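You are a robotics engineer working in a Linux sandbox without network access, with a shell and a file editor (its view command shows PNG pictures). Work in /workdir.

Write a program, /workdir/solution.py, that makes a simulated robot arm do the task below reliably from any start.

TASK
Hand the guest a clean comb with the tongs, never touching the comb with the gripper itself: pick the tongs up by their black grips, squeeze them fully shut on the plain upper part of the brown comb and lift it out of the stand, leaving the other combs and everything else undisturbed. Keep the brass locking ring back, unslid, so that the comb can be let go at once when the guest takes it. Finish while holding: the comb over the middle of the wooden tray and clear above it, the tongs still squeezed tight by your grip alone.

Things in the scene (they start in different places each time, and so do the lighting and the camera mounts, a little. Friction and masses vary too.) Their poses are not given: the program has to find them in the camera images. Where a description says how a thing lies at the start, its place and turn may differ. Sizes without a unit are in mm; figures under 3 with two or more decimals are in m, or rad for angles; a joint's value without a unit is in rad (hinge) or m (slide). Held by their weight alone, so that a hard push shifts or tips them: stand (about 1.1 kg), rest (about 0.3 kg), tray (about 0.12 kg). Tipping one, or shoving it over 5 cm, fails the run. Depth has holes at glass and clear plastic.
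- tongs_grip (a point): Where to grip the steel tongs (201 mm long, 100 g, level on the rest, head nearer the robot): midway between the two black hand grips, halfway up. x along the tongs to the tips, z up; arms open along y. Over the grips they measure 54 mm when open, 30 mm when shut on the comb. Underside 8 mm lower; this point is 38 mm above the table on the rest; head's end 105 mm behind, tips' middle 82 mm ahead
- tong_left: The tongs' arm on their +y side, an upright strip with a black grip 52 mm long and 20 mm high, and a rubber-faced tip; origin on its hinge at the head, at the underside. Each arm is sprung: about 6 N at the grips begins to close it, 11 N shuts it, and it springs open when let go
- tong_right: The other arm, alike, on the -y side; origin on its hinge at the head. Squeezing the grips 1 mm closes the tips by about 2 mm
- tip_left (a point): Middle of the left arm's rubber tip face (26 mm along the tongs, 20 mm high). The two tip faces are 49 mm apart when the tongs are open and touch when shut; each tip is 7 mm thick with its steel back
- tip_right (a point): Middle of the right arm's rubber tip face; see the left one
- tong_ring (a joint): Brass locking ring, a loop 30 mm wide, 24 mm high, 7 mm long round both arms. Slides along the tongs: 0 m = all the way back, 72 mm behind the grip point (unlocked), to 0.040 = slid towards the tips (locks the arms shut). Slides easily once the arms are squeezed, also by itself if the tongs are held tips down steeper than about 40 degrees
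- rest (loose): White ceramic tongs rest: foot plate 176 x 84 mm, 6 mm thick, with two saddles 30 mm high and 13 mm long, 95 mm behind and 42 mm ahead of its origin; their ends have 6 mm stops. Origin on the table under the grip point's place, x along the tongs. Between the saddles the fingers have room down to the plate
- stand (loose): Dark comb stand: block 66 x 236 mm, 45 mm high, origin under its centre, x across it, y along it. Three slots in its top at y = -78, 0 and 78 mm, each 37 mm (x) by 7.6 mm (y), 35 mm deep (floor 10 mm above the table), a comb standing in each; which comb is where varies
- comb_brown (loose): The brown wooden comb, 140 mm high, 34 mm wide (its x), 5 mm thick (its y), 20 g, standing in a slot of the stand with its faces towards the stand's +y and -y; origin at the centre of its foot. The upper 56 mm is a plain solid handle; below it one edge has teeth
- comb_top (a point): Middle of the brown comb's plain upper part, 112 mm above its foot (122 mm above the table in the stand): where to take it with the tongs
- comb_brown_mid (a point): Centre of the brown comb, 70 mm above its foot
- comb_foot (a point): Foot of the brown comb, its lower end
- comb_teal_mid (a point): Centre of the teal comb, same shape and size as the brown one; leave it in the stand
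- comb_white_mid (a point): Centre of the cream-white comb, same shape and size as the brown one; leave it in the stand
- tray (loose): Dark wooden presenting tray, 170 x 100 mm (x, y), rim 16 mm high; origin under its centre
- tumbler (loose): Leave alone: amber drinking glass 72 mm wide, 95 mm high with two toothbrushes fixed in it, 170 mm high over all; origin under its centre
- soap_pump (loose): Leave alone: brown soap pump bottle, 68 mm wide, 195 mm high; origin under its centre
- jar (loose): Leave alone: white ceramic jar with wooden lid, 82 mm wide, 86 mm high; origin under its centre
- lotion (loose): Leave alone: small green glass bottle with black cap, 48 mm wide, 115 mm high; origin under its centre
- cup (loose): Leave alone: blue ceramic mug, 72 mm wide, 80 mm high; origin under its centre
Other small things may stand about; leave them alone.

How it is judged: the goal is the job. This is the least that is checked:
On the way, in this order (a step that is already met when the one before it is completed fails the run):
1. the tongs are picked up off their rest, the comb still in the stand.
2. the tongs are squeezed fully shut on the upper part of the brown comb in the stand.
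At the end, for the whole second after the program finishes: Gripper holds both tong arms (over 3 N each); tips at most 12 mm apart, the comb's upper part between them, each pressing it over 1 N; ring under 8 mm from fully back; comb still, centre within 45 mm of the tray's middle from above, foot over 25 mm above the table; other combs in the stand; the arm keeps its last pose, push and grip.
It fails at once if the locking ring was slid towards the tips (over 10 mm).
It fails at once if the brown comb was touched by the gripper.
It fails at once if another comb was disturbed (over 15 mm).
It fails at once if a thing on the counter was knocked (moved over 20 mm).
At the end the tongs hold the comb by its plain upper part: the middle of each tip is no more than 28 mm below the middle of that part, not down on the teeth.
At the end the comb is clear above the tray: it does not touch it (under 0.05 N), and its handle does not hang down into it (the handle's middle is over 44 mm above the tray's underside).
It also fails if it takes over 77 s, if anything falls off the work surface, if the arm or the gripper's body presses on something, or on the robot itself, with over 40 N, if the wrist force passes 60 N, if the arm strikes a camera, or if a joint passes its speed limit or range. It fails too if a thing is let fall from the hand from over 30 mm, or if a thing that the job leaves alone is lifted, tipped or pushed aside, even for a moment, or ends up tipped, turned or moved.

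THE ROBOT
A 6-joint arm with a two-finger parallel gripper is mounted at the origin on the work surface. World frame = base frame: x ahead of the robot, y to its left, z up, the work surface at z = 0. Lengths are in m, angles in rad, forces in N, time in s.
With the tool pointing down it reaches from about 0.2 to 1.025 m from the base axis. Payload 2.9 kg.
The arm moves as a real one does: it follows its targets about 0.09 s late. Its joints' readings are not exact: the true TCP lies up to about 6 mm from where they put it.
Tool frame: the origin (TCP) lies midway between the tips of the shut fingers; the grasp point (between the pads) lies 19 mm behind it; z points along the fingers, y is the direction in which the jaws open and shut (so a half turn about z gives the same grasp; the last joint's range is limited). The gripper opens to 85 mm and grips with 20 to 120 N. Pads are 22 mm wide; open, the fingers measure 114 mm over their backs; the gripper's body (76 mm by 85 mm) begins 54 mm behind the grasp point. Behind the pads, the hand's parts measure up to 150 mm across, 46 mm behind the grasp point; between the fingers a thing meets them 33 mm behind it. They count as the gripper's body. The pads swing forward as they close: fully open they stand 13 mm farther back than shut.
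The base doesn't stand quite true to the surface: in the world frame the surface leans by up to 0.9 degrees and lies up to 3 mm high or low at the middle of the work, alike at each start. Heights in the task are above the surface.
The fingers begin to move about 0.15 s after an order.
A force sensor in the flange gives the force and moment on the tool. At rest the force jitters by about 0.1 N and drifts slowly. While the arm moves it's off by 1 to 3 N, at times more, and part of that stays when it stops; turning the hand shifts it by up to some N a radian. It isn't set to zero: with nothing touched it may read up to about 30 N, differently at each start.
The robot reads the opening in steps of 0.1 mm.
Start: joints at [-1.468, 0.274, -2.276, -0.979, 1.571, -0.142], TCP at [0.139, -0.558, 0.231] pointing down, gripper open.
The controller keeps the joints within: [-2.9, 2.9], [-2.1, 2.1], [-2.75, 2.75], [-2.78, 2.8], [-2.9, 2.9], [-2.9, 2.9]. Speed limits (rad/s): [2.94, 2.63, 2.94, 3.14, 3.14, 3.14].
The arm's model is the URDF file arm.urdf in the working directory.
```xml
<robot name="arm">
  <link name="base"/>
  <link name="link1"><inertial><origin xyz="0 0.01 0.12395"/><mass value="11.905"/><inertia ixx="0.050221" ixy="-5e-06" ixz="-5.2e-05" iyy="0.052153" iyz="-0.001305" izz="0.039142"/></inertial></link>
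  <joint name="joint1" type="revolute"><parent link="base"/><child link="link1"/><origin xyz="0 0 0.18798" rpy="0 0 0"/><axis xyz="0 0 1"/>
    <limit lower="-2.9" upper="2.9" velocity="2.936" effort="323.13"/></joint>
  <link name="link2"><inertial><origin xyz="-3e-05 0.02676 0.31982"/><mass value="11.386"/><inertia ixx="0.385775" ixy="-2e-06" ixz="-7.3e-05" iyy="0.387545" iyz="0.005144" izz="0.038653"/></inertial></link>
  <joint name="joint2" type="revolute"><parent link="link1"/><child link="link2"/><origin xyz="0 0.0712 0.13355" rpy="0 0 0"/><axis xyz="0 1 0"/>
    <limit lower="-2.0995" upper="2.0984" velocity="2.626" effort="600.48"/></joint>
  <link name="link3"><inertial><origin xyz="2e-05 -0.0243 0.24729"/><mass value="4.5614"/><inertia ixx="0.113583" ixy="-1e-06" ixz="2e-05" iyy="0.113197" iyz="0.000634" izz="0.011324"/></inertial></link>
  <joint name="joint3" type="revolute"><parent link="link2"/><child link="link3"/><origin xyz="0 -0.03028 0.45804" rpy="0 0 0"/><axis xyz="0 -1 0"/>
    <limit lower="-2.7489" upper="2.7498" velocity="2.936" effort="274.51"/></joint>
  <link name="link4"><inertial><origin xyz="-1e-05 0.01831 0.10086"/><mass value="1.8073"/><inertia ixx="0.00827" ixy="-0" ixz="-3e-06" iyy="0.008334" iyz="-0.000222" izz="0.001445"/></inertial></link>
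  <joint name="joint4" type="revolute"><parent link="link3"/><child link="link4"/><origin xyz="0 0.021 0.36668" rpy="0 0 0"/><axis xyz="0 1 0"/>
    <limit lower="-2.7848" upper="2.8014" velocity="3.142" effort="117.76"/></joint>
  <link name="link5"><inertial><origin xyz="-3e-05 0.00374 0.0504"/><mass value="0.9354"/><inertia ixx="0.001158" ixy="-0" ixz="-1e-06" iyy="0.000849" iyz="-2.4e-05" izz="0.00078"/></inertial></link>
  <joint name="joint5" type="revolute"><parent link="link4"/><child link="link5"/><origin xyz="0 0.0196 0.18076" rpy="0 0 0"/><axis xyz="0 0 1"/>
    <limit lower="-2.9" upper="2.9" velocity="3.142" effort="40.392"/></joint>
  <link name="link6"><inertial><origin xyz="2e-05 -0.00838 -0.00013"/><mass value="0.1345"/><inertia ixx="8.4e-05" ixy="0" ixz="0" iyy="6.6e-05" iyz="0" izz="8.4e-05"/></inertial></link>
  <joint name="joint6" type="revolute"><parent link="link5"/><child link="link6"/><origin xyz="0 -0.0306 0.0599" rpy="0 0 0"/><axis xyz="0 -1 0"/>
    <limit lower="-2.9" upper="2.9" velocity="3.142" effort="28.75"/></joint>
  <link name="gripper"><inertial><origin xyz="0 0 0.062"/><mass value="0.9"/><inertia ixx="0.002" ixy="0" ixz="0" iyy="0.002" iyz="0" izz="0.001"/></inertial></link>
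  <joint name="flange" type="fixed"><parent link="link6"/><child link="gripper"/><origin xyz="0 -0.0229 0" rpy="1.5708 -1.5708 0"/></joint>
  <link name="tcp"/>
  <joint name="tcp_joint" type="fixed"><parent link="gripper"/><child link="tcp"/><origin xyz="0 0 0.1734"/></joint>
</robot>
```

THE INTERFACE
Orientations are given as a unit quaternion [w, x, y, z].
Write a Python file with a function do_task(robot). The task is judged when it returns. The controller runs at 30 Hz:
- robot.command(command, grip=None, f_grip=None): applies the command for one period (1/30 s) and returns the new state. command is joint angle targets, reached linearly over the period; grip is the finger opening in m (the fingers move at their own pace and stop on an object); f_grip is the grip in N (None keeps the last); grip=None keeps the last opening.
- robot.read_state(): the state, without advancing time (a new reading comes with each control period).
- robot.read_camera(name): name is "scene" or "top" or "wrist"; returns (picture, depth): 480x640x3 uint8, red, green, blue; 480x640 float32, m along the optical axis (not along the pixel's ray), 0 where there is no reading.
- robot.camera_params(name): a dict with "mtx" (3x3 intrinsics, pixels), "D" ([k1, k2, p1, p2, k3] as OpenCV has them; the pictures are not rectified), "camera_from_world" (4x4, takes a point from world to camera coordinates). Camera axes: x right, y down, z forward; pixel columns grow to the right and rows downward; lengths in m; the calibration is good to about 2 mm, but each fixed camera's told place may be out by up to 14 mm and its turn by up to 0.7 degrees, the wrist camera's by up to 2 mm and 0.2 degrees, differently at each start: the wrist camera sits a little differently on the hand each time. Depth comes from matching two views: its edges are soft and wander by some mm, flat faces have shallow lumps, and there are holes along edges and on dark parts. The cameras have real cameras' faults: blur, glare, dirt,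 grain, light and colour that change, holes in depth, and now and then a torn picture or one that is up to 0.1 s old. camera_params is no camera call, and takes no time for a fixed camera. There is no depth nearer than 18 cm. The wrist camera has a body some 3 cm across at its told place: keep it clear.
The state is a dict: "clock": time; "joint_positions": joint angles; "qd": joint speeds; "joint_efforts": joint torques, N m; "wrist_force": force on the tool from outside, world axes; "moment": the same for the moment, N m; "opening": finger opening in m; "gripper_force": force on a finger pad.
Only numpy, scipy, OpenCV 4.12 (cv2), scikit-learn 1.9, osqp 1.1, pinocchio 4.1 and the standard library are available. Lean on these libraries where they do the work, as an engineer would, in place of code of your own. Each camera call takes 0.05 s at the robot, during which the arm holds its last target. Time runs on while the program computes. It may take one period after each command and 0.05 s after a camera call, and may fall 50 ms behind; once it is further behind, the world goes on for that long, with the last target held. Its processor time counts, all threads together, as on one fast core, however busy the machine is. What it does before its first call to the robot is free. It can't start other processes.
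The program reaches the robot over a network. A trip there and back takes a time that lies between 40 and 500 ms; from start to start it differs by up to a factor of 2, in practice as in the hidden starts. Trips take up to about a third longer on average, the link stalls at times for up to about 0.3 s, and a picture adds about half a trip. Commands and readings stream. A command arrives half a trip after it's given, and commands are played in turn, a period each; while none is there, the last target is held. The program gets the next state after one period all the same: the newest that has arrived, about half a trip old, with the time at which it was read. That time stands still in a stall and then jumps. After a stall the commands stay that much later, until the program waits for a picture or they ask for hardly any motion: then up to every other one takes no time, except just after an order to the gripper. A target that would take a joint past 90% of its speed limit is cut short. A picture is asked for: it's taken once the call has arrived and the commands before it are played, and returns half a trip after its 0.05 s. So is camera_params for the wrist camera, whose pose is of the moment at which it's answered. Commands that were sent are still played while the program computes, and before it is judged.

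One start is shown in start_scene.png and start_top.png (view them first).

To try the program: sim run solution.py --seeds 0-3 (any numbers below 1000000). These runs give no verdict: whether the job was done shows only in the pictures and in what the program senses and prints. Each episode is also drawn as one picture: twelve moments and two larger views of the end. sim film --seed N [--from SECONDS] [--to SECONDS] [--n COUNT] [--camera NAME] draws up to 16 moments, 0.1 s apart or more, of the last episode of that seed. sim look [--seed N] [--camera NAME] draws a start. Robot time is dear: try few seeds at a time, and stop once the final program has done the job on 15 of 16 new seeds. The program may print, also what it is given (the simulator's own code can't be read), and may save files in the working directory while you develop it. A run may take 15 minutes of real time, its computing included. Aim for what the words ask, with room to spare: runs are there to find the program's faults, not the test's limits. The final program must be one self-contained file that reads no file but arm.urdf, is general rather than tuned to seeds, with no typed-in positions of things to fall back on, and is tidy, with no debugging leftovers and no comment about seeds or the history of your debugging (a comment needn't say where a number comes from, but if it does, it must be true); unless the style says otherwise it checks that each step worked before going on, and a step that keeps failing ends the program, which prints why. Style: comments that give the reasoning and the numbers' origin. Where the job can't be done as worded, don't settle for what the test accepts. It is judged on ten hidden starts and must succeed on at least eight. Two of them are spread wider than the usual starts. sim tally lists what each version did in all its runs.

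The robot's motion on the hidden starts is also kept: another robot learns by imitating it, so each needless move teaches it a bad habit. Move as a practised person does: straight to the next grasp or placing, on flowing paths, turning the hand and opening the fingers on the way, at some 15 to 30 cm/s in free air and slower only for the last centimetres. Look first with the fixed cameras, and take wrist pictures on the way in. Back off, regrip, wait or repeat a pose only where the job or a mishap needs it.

View /workdir/start_scene.png

View /workdir/start_top.png

```bash
cd /workdir; ls -la; sim --help; sim run --help; sim look --help; sim film --help; nproc; python3 -c "import matplotlib; print(matplotlib.__version__)"
```

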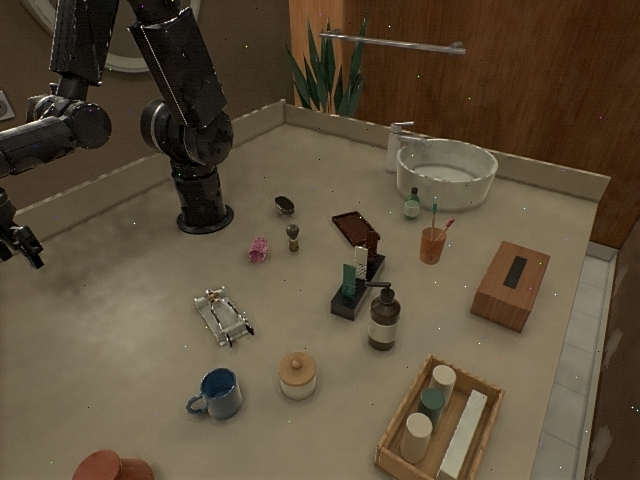

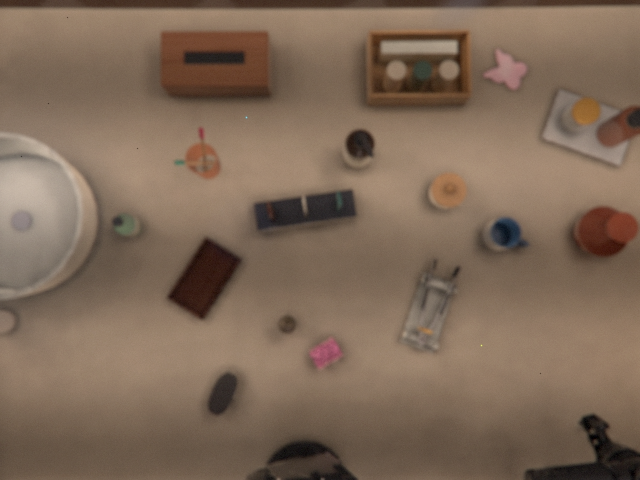

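```text
total 828
drwxr-xr-x  3 agent agent   4096 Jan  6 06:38 .
drwxr-xr-x 23 root  root    4096 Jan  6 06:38 ..
-rw-r--r--  1 agent agent   3059 Jan  1  1970 arm.urdf
drwxr-xr-x  2 agent agent   4096 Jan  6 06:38 pics
-rw-r--r--  1 agent agent 437677 Jan  1  1970 start_scene.png
-rw-r--r--  1 agent agent 390009 Jan  1  1970 start_top.png
usage: sim [-h] {run,look,film,tally} ...

positional arguments:
  {run,look,film,tally}

options:
  -h, --help            show this help message and exit
usage: sim run [-h] [--seeds SEEDS] [--film] program

positional arguments:
  program

options:
  -h, --help     show this help message and exit
  --seeds SEEDS
  --film
usage: sim look [-h] [--seed SEED] [--camera CAMERA]

options:
  -h, --help       show this help message and exit
  --seed SEED
  --camera CAMERA
usage: sim film [-h] [--seed SEED] [--from START] [--to STOP] [--n N]
                [--camera CAMERA]

options:
  -h, --help       show this help message and exit
  --seed SEED
  --from START
  --to STOP
  --n N
  --camera CAMERA
4
Traceback (most recent call last):
  File "<string>", line 1, in <module>
    import matplotlib; print(matplotlib.__version__)
    ^^^^^^^^^^^^^^^^^
ModuleNotFoundError: No module named 'matplotlib'
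```

```bash
cd /workdir; for s in 1 2 3 4 5 6; do sim look --seed $s --camera top; done; sim look --seed 1 --camera wrist; sim look --seed 1; ls pics; cat arm.urdf | head -5; sim tally
```

```text
picture: /workdir/pics/look_1.png
picture: /workdir/pics/look_2.png
picture: /workdir/pics/look_3.png
picture: /workdir/pics/look_4.png
picture: /workdir/pics/look_5.png
picture: /workdir/pics/look_6.png
picture: /workdir/pics/look_7.png
picture: /workdir/pics/look_8.png
look_1.png
look_2.png
look_3.png
look_4.png
look_5.png
look_6.png
look_7.png
look_8.png
<robot name="arm">
  <link name="base"/>
  <link name="link1"><inertial><origin xyz="0 0.01 0.12395"/><mass value="11.905"/><inertia ixx="0.050221" ixy="-5e-06" ixz="-5.2e-05" iyy="0.052153" iyz="-0.001305" izz="0.039142"/></inertial></link>
  <joint name="joint1" type="revolute"><parent link="base"/><child link="link1"/><origin xyz="0 0 0.18798" rpy="0 0 0"/><axis xyz="0 0 1"/>
    <limit lower="-2.9" upper="2.9" velocity="2.936" effort="323.13"/></joint>
no runs yet
```

```bash
cd /workdir; python3 -c "
import cv2,numpy as np
I=[cv2.imread(f'pics/look_{i}.png') for i in range(1,9)]
print([i.shape for i in I])
cv2.imwrite('m.png',np.vstack([np.hstack(I[0:3]),np.hstack(I[3:6]),np.hstack(I[6:8]+[I[7]*0])]))"
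```

View /workdir/m.png

```text
[(480, 640, 3), (480, 640, 3), (480, 640, 3), (480, 640, 3), (480, 640, 3), (480, 640, 3), (480, 640, 3), (480, 640, 3)]
```

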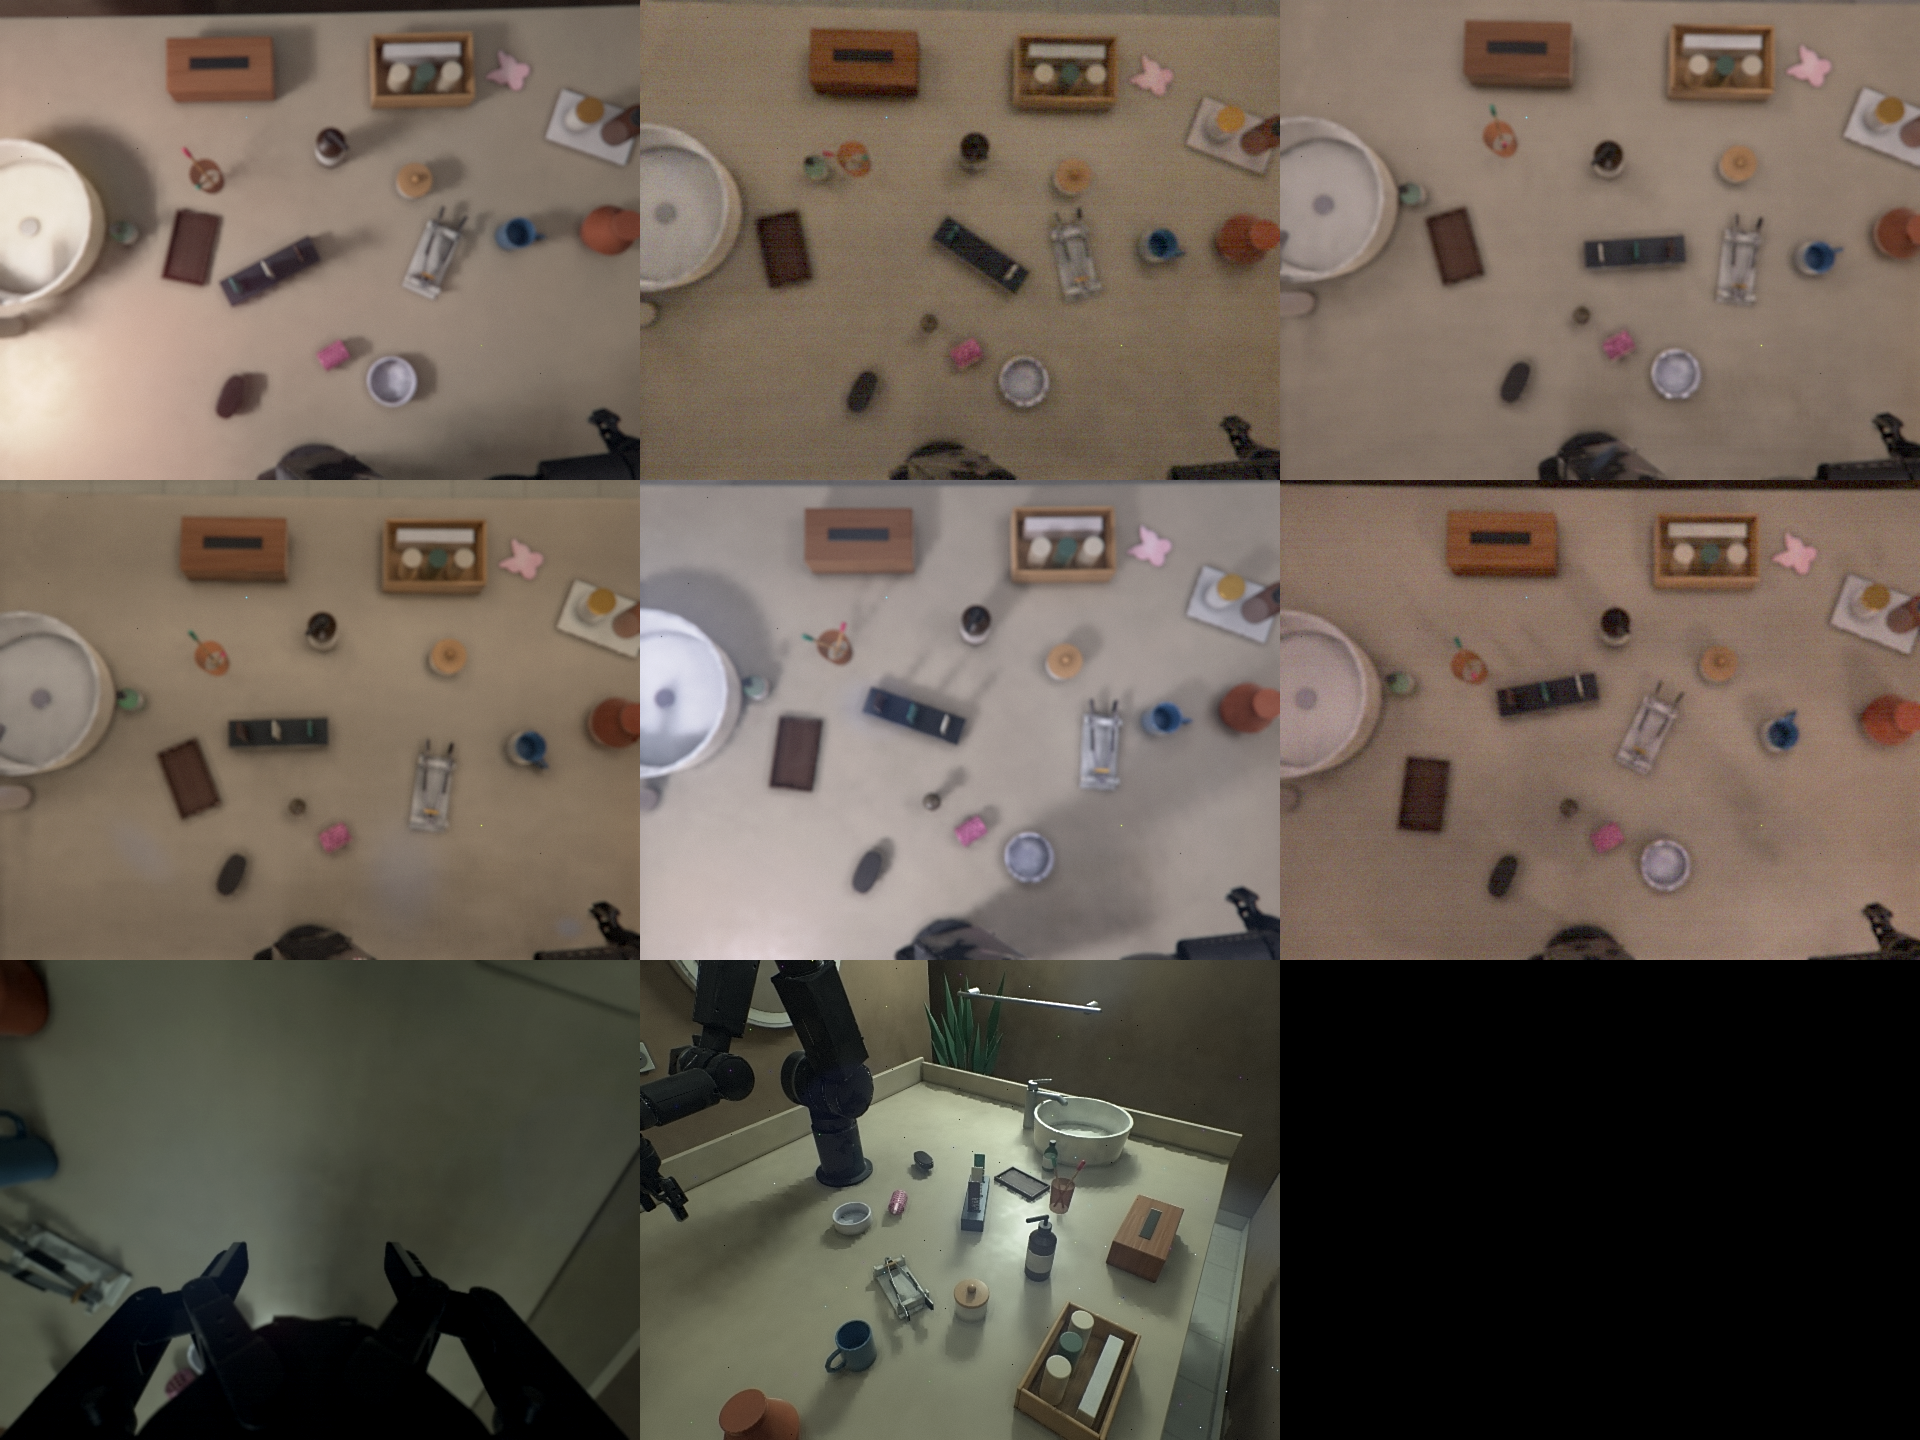

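```bash
cd /workdir; mkdir -p data; cat > cap.py <<'E'
import numpy as np, pickle, time, os
def do_task(robot):
    out={}
    s=robot.read_state(); out['s']=s
    for n in ('top','scene','wrist'):
        out[n]=(robot.read_camera(n),robot.camera_params(n))
        print(n,robot.read_state()['clock'])
    k=len(os.listdir('data'))
    pickle.dump(out,open(f'data/fix_{k}_{int(time.time()*1000)%100000}.pkl','wb'))
    np.set_printoptions(precision=4,suppress=True)
    print(s)
    for n in ('top','scene','wrist'): print(out[n][1])
E
time sim run cap.py --seeds 0-1; ls data
```

```text
seed 0: ran (2.41 s)
  peaks (forces smoothed over 0.04 s; joint_speed as a share of its limit): {'wrist_N': 0.02, 'joint_speed': 0.0}
  printed:
    top 0.2167
    scene 0.5333
    wrist 1.0333
    {'clock': 0.0, 'joint_positions': array([-1.4683,  0.2743, -2.2761, -0.9785,  1.5708, -0.1424]), 'qd': array([ 0.0003, -0.0002, -0.0006,  0.0005, -0.0005,  0.0003]), 'joint_efforts': array([ -0.244 , -40.4625,  20.0425,  -6.354 ,  -0.0139,   0.0027]), 'wrist_force': array([  8.0627,  15.4618, -25.8962]), 'moment': array([ 0.5427, -0.0284,  0.1529]), 'gripper_force': 0.0, 'opening': 0.085386}
    {'mtx': array([[606.6,   0. , 328.2],
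           [  0. , 606.6, 243.1],
           [  0. ,   0. ,   1. ]]), 'D': array([0.0331, 0.    , 0.    , 0.    , 0.    ]), 'camera_from_world': array([[-0.0131, -0.9999,  0.0096, -0.0451],
           [-0.9949,  0.0121, -0.0998,  0.5687],
           [ 0.0996, -0.0109, -0.995 ,  1.3932],
           [ 0.    ,  0.    ,  0.    ,  1.    ]])}
    {'mtx': array([[385.93,   0.  , 326.08],
           [  0.  , 385.39, 248.81],
           [  0.  ,   0.  ,   1.  ]]), 'D': array([0., 0., 0., 0., 0.]), 'camera_from_world': array([[ 0.8271,  0.5621,  0.0052, -0.4296],
           [ 0.3705, -0.5382, -0.757 , -0.144 ],
           [-0.4227,  0.628 , -0.6533,  1.404 ],
           [ 0.    ,  0.    ,  0.    ,  1.    ]])}
    {'mtx': array([[233.8952,   0.    , 317.5389],
           [  0.    , 233.3654, 238.1636],
           [  0.    ,   0.    ,   1.    ]]), 'D': array([0., 0., 0., 0., 0.]), 'camera_from_world': array([[-0.97  , -0.243 , -0.0016,  0.0017],
           [-0.2324,  0.9255,  0.299 ,  0.5097],
           [-0.0711,  0.2904, -0.9543,  0.5514],
           [ 0.    ,  0.    ,  0.    ,  1.    ]])}
seed 1: ran (2.97 s)
  peaks (forces smoothed over 0.04 s; joint_speed as a share of its limit): {'wrist_N': 0.02, 'joint_speed': 0.0}
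  printed:
    top 0.3333
    scene 0.7583
    wrist 1.5333
    {'clock': 0.0, 'joint_positions': array([-1.4683,  0.2743, -2.2762, -0.9785,  1.5708, -0.1423]), 'qd': array([-0.0002,  0.0001, -0.0005,  0.0007,  0.0006,  0.0008]), 'joint_efforts': array([ -0.2425, -40.4716,  20.0459,  -6.353 ,  -0.0062,   0.0064]), 'wrist_force': array([  2.2929, -14.7649,  -6.6784]), 'moment': array([ 0.0454, -0.0117,  0.0538]), 'gripper_force': 0.0, 'opening': 0.085386}
    {'mtx': array([[606.6,   0. , 328.2],
           [  0. , 606.6, 243.1],
           [  0. ,   0. ,   1. ]]), 'D': array([0.0331, 0.    , 0.    , 0.    , 0.    ]), 'camera_from_world': array([[-0.0201, -0.9998,  0.0012, -0.0172],
           [-0.994 ,  0.0199, -0.1074,  0.5526],
           [ 0.1073, -0.0034, -0.9942,  1.4071],
           [ 0.    ,  0.    ,  0.    ,  1.    ]])}
    {'mtx': array([[385.93,   0.  , 326.08],
           [  0.  , 385.39, 248.81],
           [  0.  ,   0.  ,   1.  ]]), 'D': array([0., 0., 0., 0., 0.]), 'camera_from_world': array([[ 0.8311,  0.5559,  0.0131, -0.4378],
           [ 0.3569, -0.5152, -0.7792, -0.144 ],
           [-0.4264,  0.6524, -0.6266,  1.393 ],
           [ 0.    ,  0.    ,  0.    ,  1.    ]])}
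    {'mtx': array([[233.8952,   0.    , 317.5389],
           [  0.    , 233.3654, 238.1636],
           [  0.    ,   0.    ,   1.    ]]), 'D': array([0., 0., 0., 0., 0.]), 'camera_from_world': array([[-0.97  , -0.243 , -0.0016,  0.0017],
           [-0.2324,  0.9255,  0.299 ,  0.5097],
           [-0.0711,  0.2904, -0.9543,  0.5514],
           [ 0.    ,  0.    ,  0.    ,  1.    ]])}
2 run
fix_0_55616.pkl
fix_1_57158.pkl

real	0m19.657s
user	0m0.072s
sys	0m0.013s
```

```bash
cd /workdir; cat > u.py <<'E'
import numpy as np, pickle, glob, cv2, pinocchio as pin
np.set_printoptions(precision=4,suppress=True,linewidth=150)
M=pin.buildModelFromUrdf('arm.urdf');Dt=M.createData();F=M.getFrameId('tcp')
def fk(q):
    pin.framesForwardKinematics(M,Dt,np.array(q));return Dt.oMf[F].homogeneous.copy()
def cloud(dep,p):
    v,u=np.mgrid[:480,:640]
    xy=cv2.undistortPoints(np.stack([u,v],-1).reshape(-1,1,2).astype(np.float32),p['mtx'],p['D']).reshape(480,640,2)
    P=np.dstack([xy*dep[...,None],dep]);T=np.linalg.inv(p['camera_from_world'])
    return P@T[:3,:3].T+T[:3,3]
def hm(dep,p,lo=-.02,hi=.16):
    P=cloud(dep,p);im=cv2.applyColorMap(np.clip((P[...,2]-lo)/(hi-lo)*255,0,255).astype(np.uint8),cv2.COLORMAP_TURBO);im[dep==0]=0;return im
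E
python3 -c "
from u import *
R=[]
for f in sorted(glob.glob('data/fix*')):
    d=pickle.load(open(f,'rb'))
    T=fk(d['s']['joint_positions']);print(T);print(np.linalg.inv(T)@np.linalg.inv(d['wrist'][1]['camera_from_world']))
    R.append(np.hstack([d[n][0][0][...,::-1] for n in ('top','scene','wrist')]))
    R.append(np.hstack([hm(d[n][0][1],d[n][1]) for n in ('top','scene','wrist')]))
cv2.imwrite('m.png',np.vstack(R))
"
```

View /workdir/m.png

```text
[[ 0.2423 -0.9702 -0.0001  0.1393]
 [-0.9702 -0.2423  0.0012 -0.5575]
 [-0.0012 -0.0002 -1.      0.2308]
 [ 0.      0.      0.      1.    ]]
[[ 0.0007 -0.9546 -0.2978  0.0765]
 [ 1.      0.0011 -0.0012 -0.0015]
 [ 0.0014 -0.2978  0.9546 -0.1431]
 [ 0.      0.      0.      1.    ]]
[[ 0.2424 -0.9702 -0.0001  0.1393]
 [-0.9702 -0.2424  0.0012 -0.5575]
 [-0.0012 -0.0002 -1.      0.2308]
 [ 0.      0.      0.      1.    ]]
[[ 0.0006 -0.9546 -0.2979  0.0764]
 [ 1.      0.001  -0.0012 -0.0015]
 [ 0.0015 -0.2979  0.9546 -0.1431]
 [ 0.      0.      0.      1.    ]]
```

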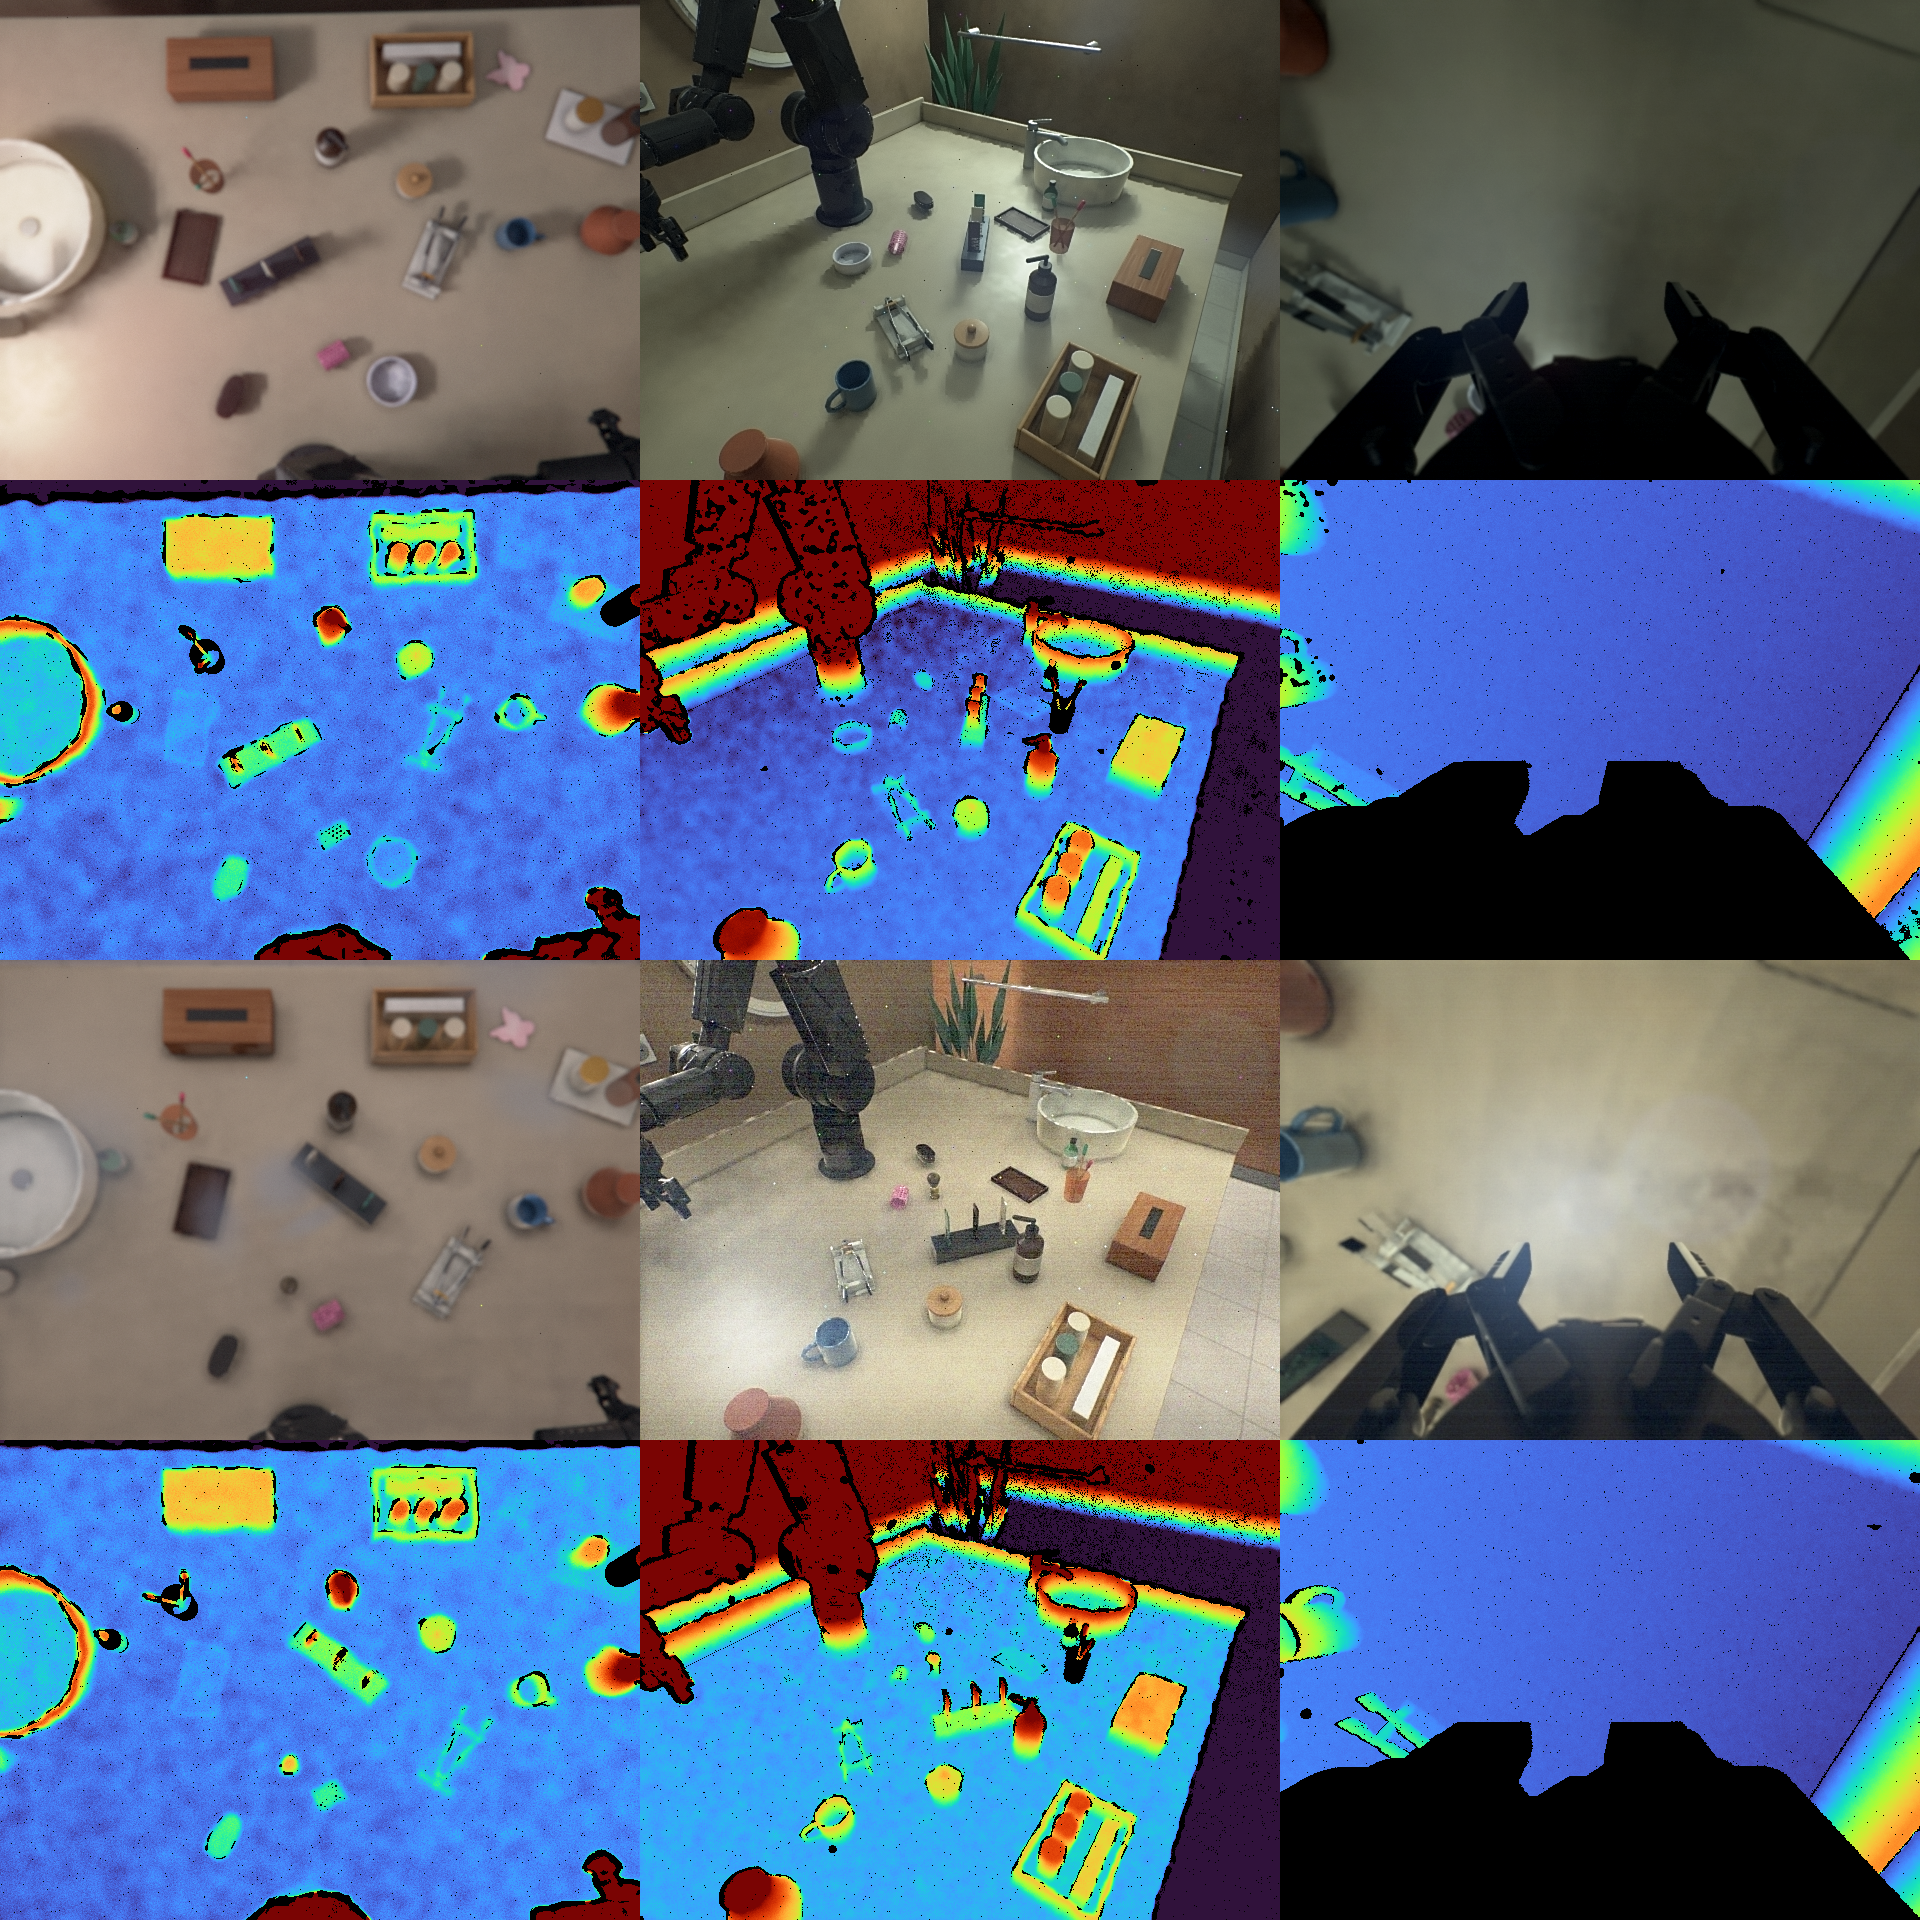

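```bash
cd /workdir; cat > cap.py <<'E'
import numpy as np, pickle, time, os
def do_task(robot):
    out={}
    out['s']=robot.read_state()
    for n in ('top','wrist'):
        out[n]=(robot.read_camera(n),robot.camera_params(n))
    name=f'data/fix_x_{int(time.time()*1000)%100000}_{np.random.randint(1000)}.pkl'
    pickle.dump(out,open(name,'wb'));print(name)
E
sim run cap.py --seeds 2-9 | grep -E "^seed|pkl" | paste - - | while read a s r; do f=$(echo $r | grep -o 'data/.*pkl'); mv $f data/s${s%:}.pkl; echo $s $r; done; mv data/fix_0* data/sa.pkl; mv data/fix_1* data/sb.pkl; ls data
python3 -c "
from u import *
R=[];W=[]
for f in sorted(glob.glob('data/s*')):
    d=pickle.load(open(f,'rb'))
    R.append(np.hstack([d['top'][0][0][80:400,100:560,::-1],hm(d['top'][0][1],d['top'][1])[80:400,100:560]]))
cv2.imwrite('m.png',np.vstack([np.hstack(R[i:i+2]) for i in range(0,10,2)]))
"
```

View /workdir/m.png

```text
2: ran (2.05 s) data/fix_x_65195_101.pkl
3: ran (2.14 s) data/fix_x_65555_818.pkl
4: ran (2.34 s) data/fix_x_65964_693.pkl
5: ran (2.27 s) data/fix_x_66965_348.pkl
6: ran (2.12 s) data/fix_x_79498_925.pkl
7: ran (2.41 s) data/fix_x_87294_637.pkl
8: ran (2.66 s) data/fix_x_87024_476.pkl
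9: ran (2.3 s) data/fix_x_89162_514.pkl
s2.pkl
s3.pkl
s4.pkl
s5.pkl
s6.pkl
s7.pkl
s8.pkl
s9.pkl
sa.pkl
sb.pkl
```

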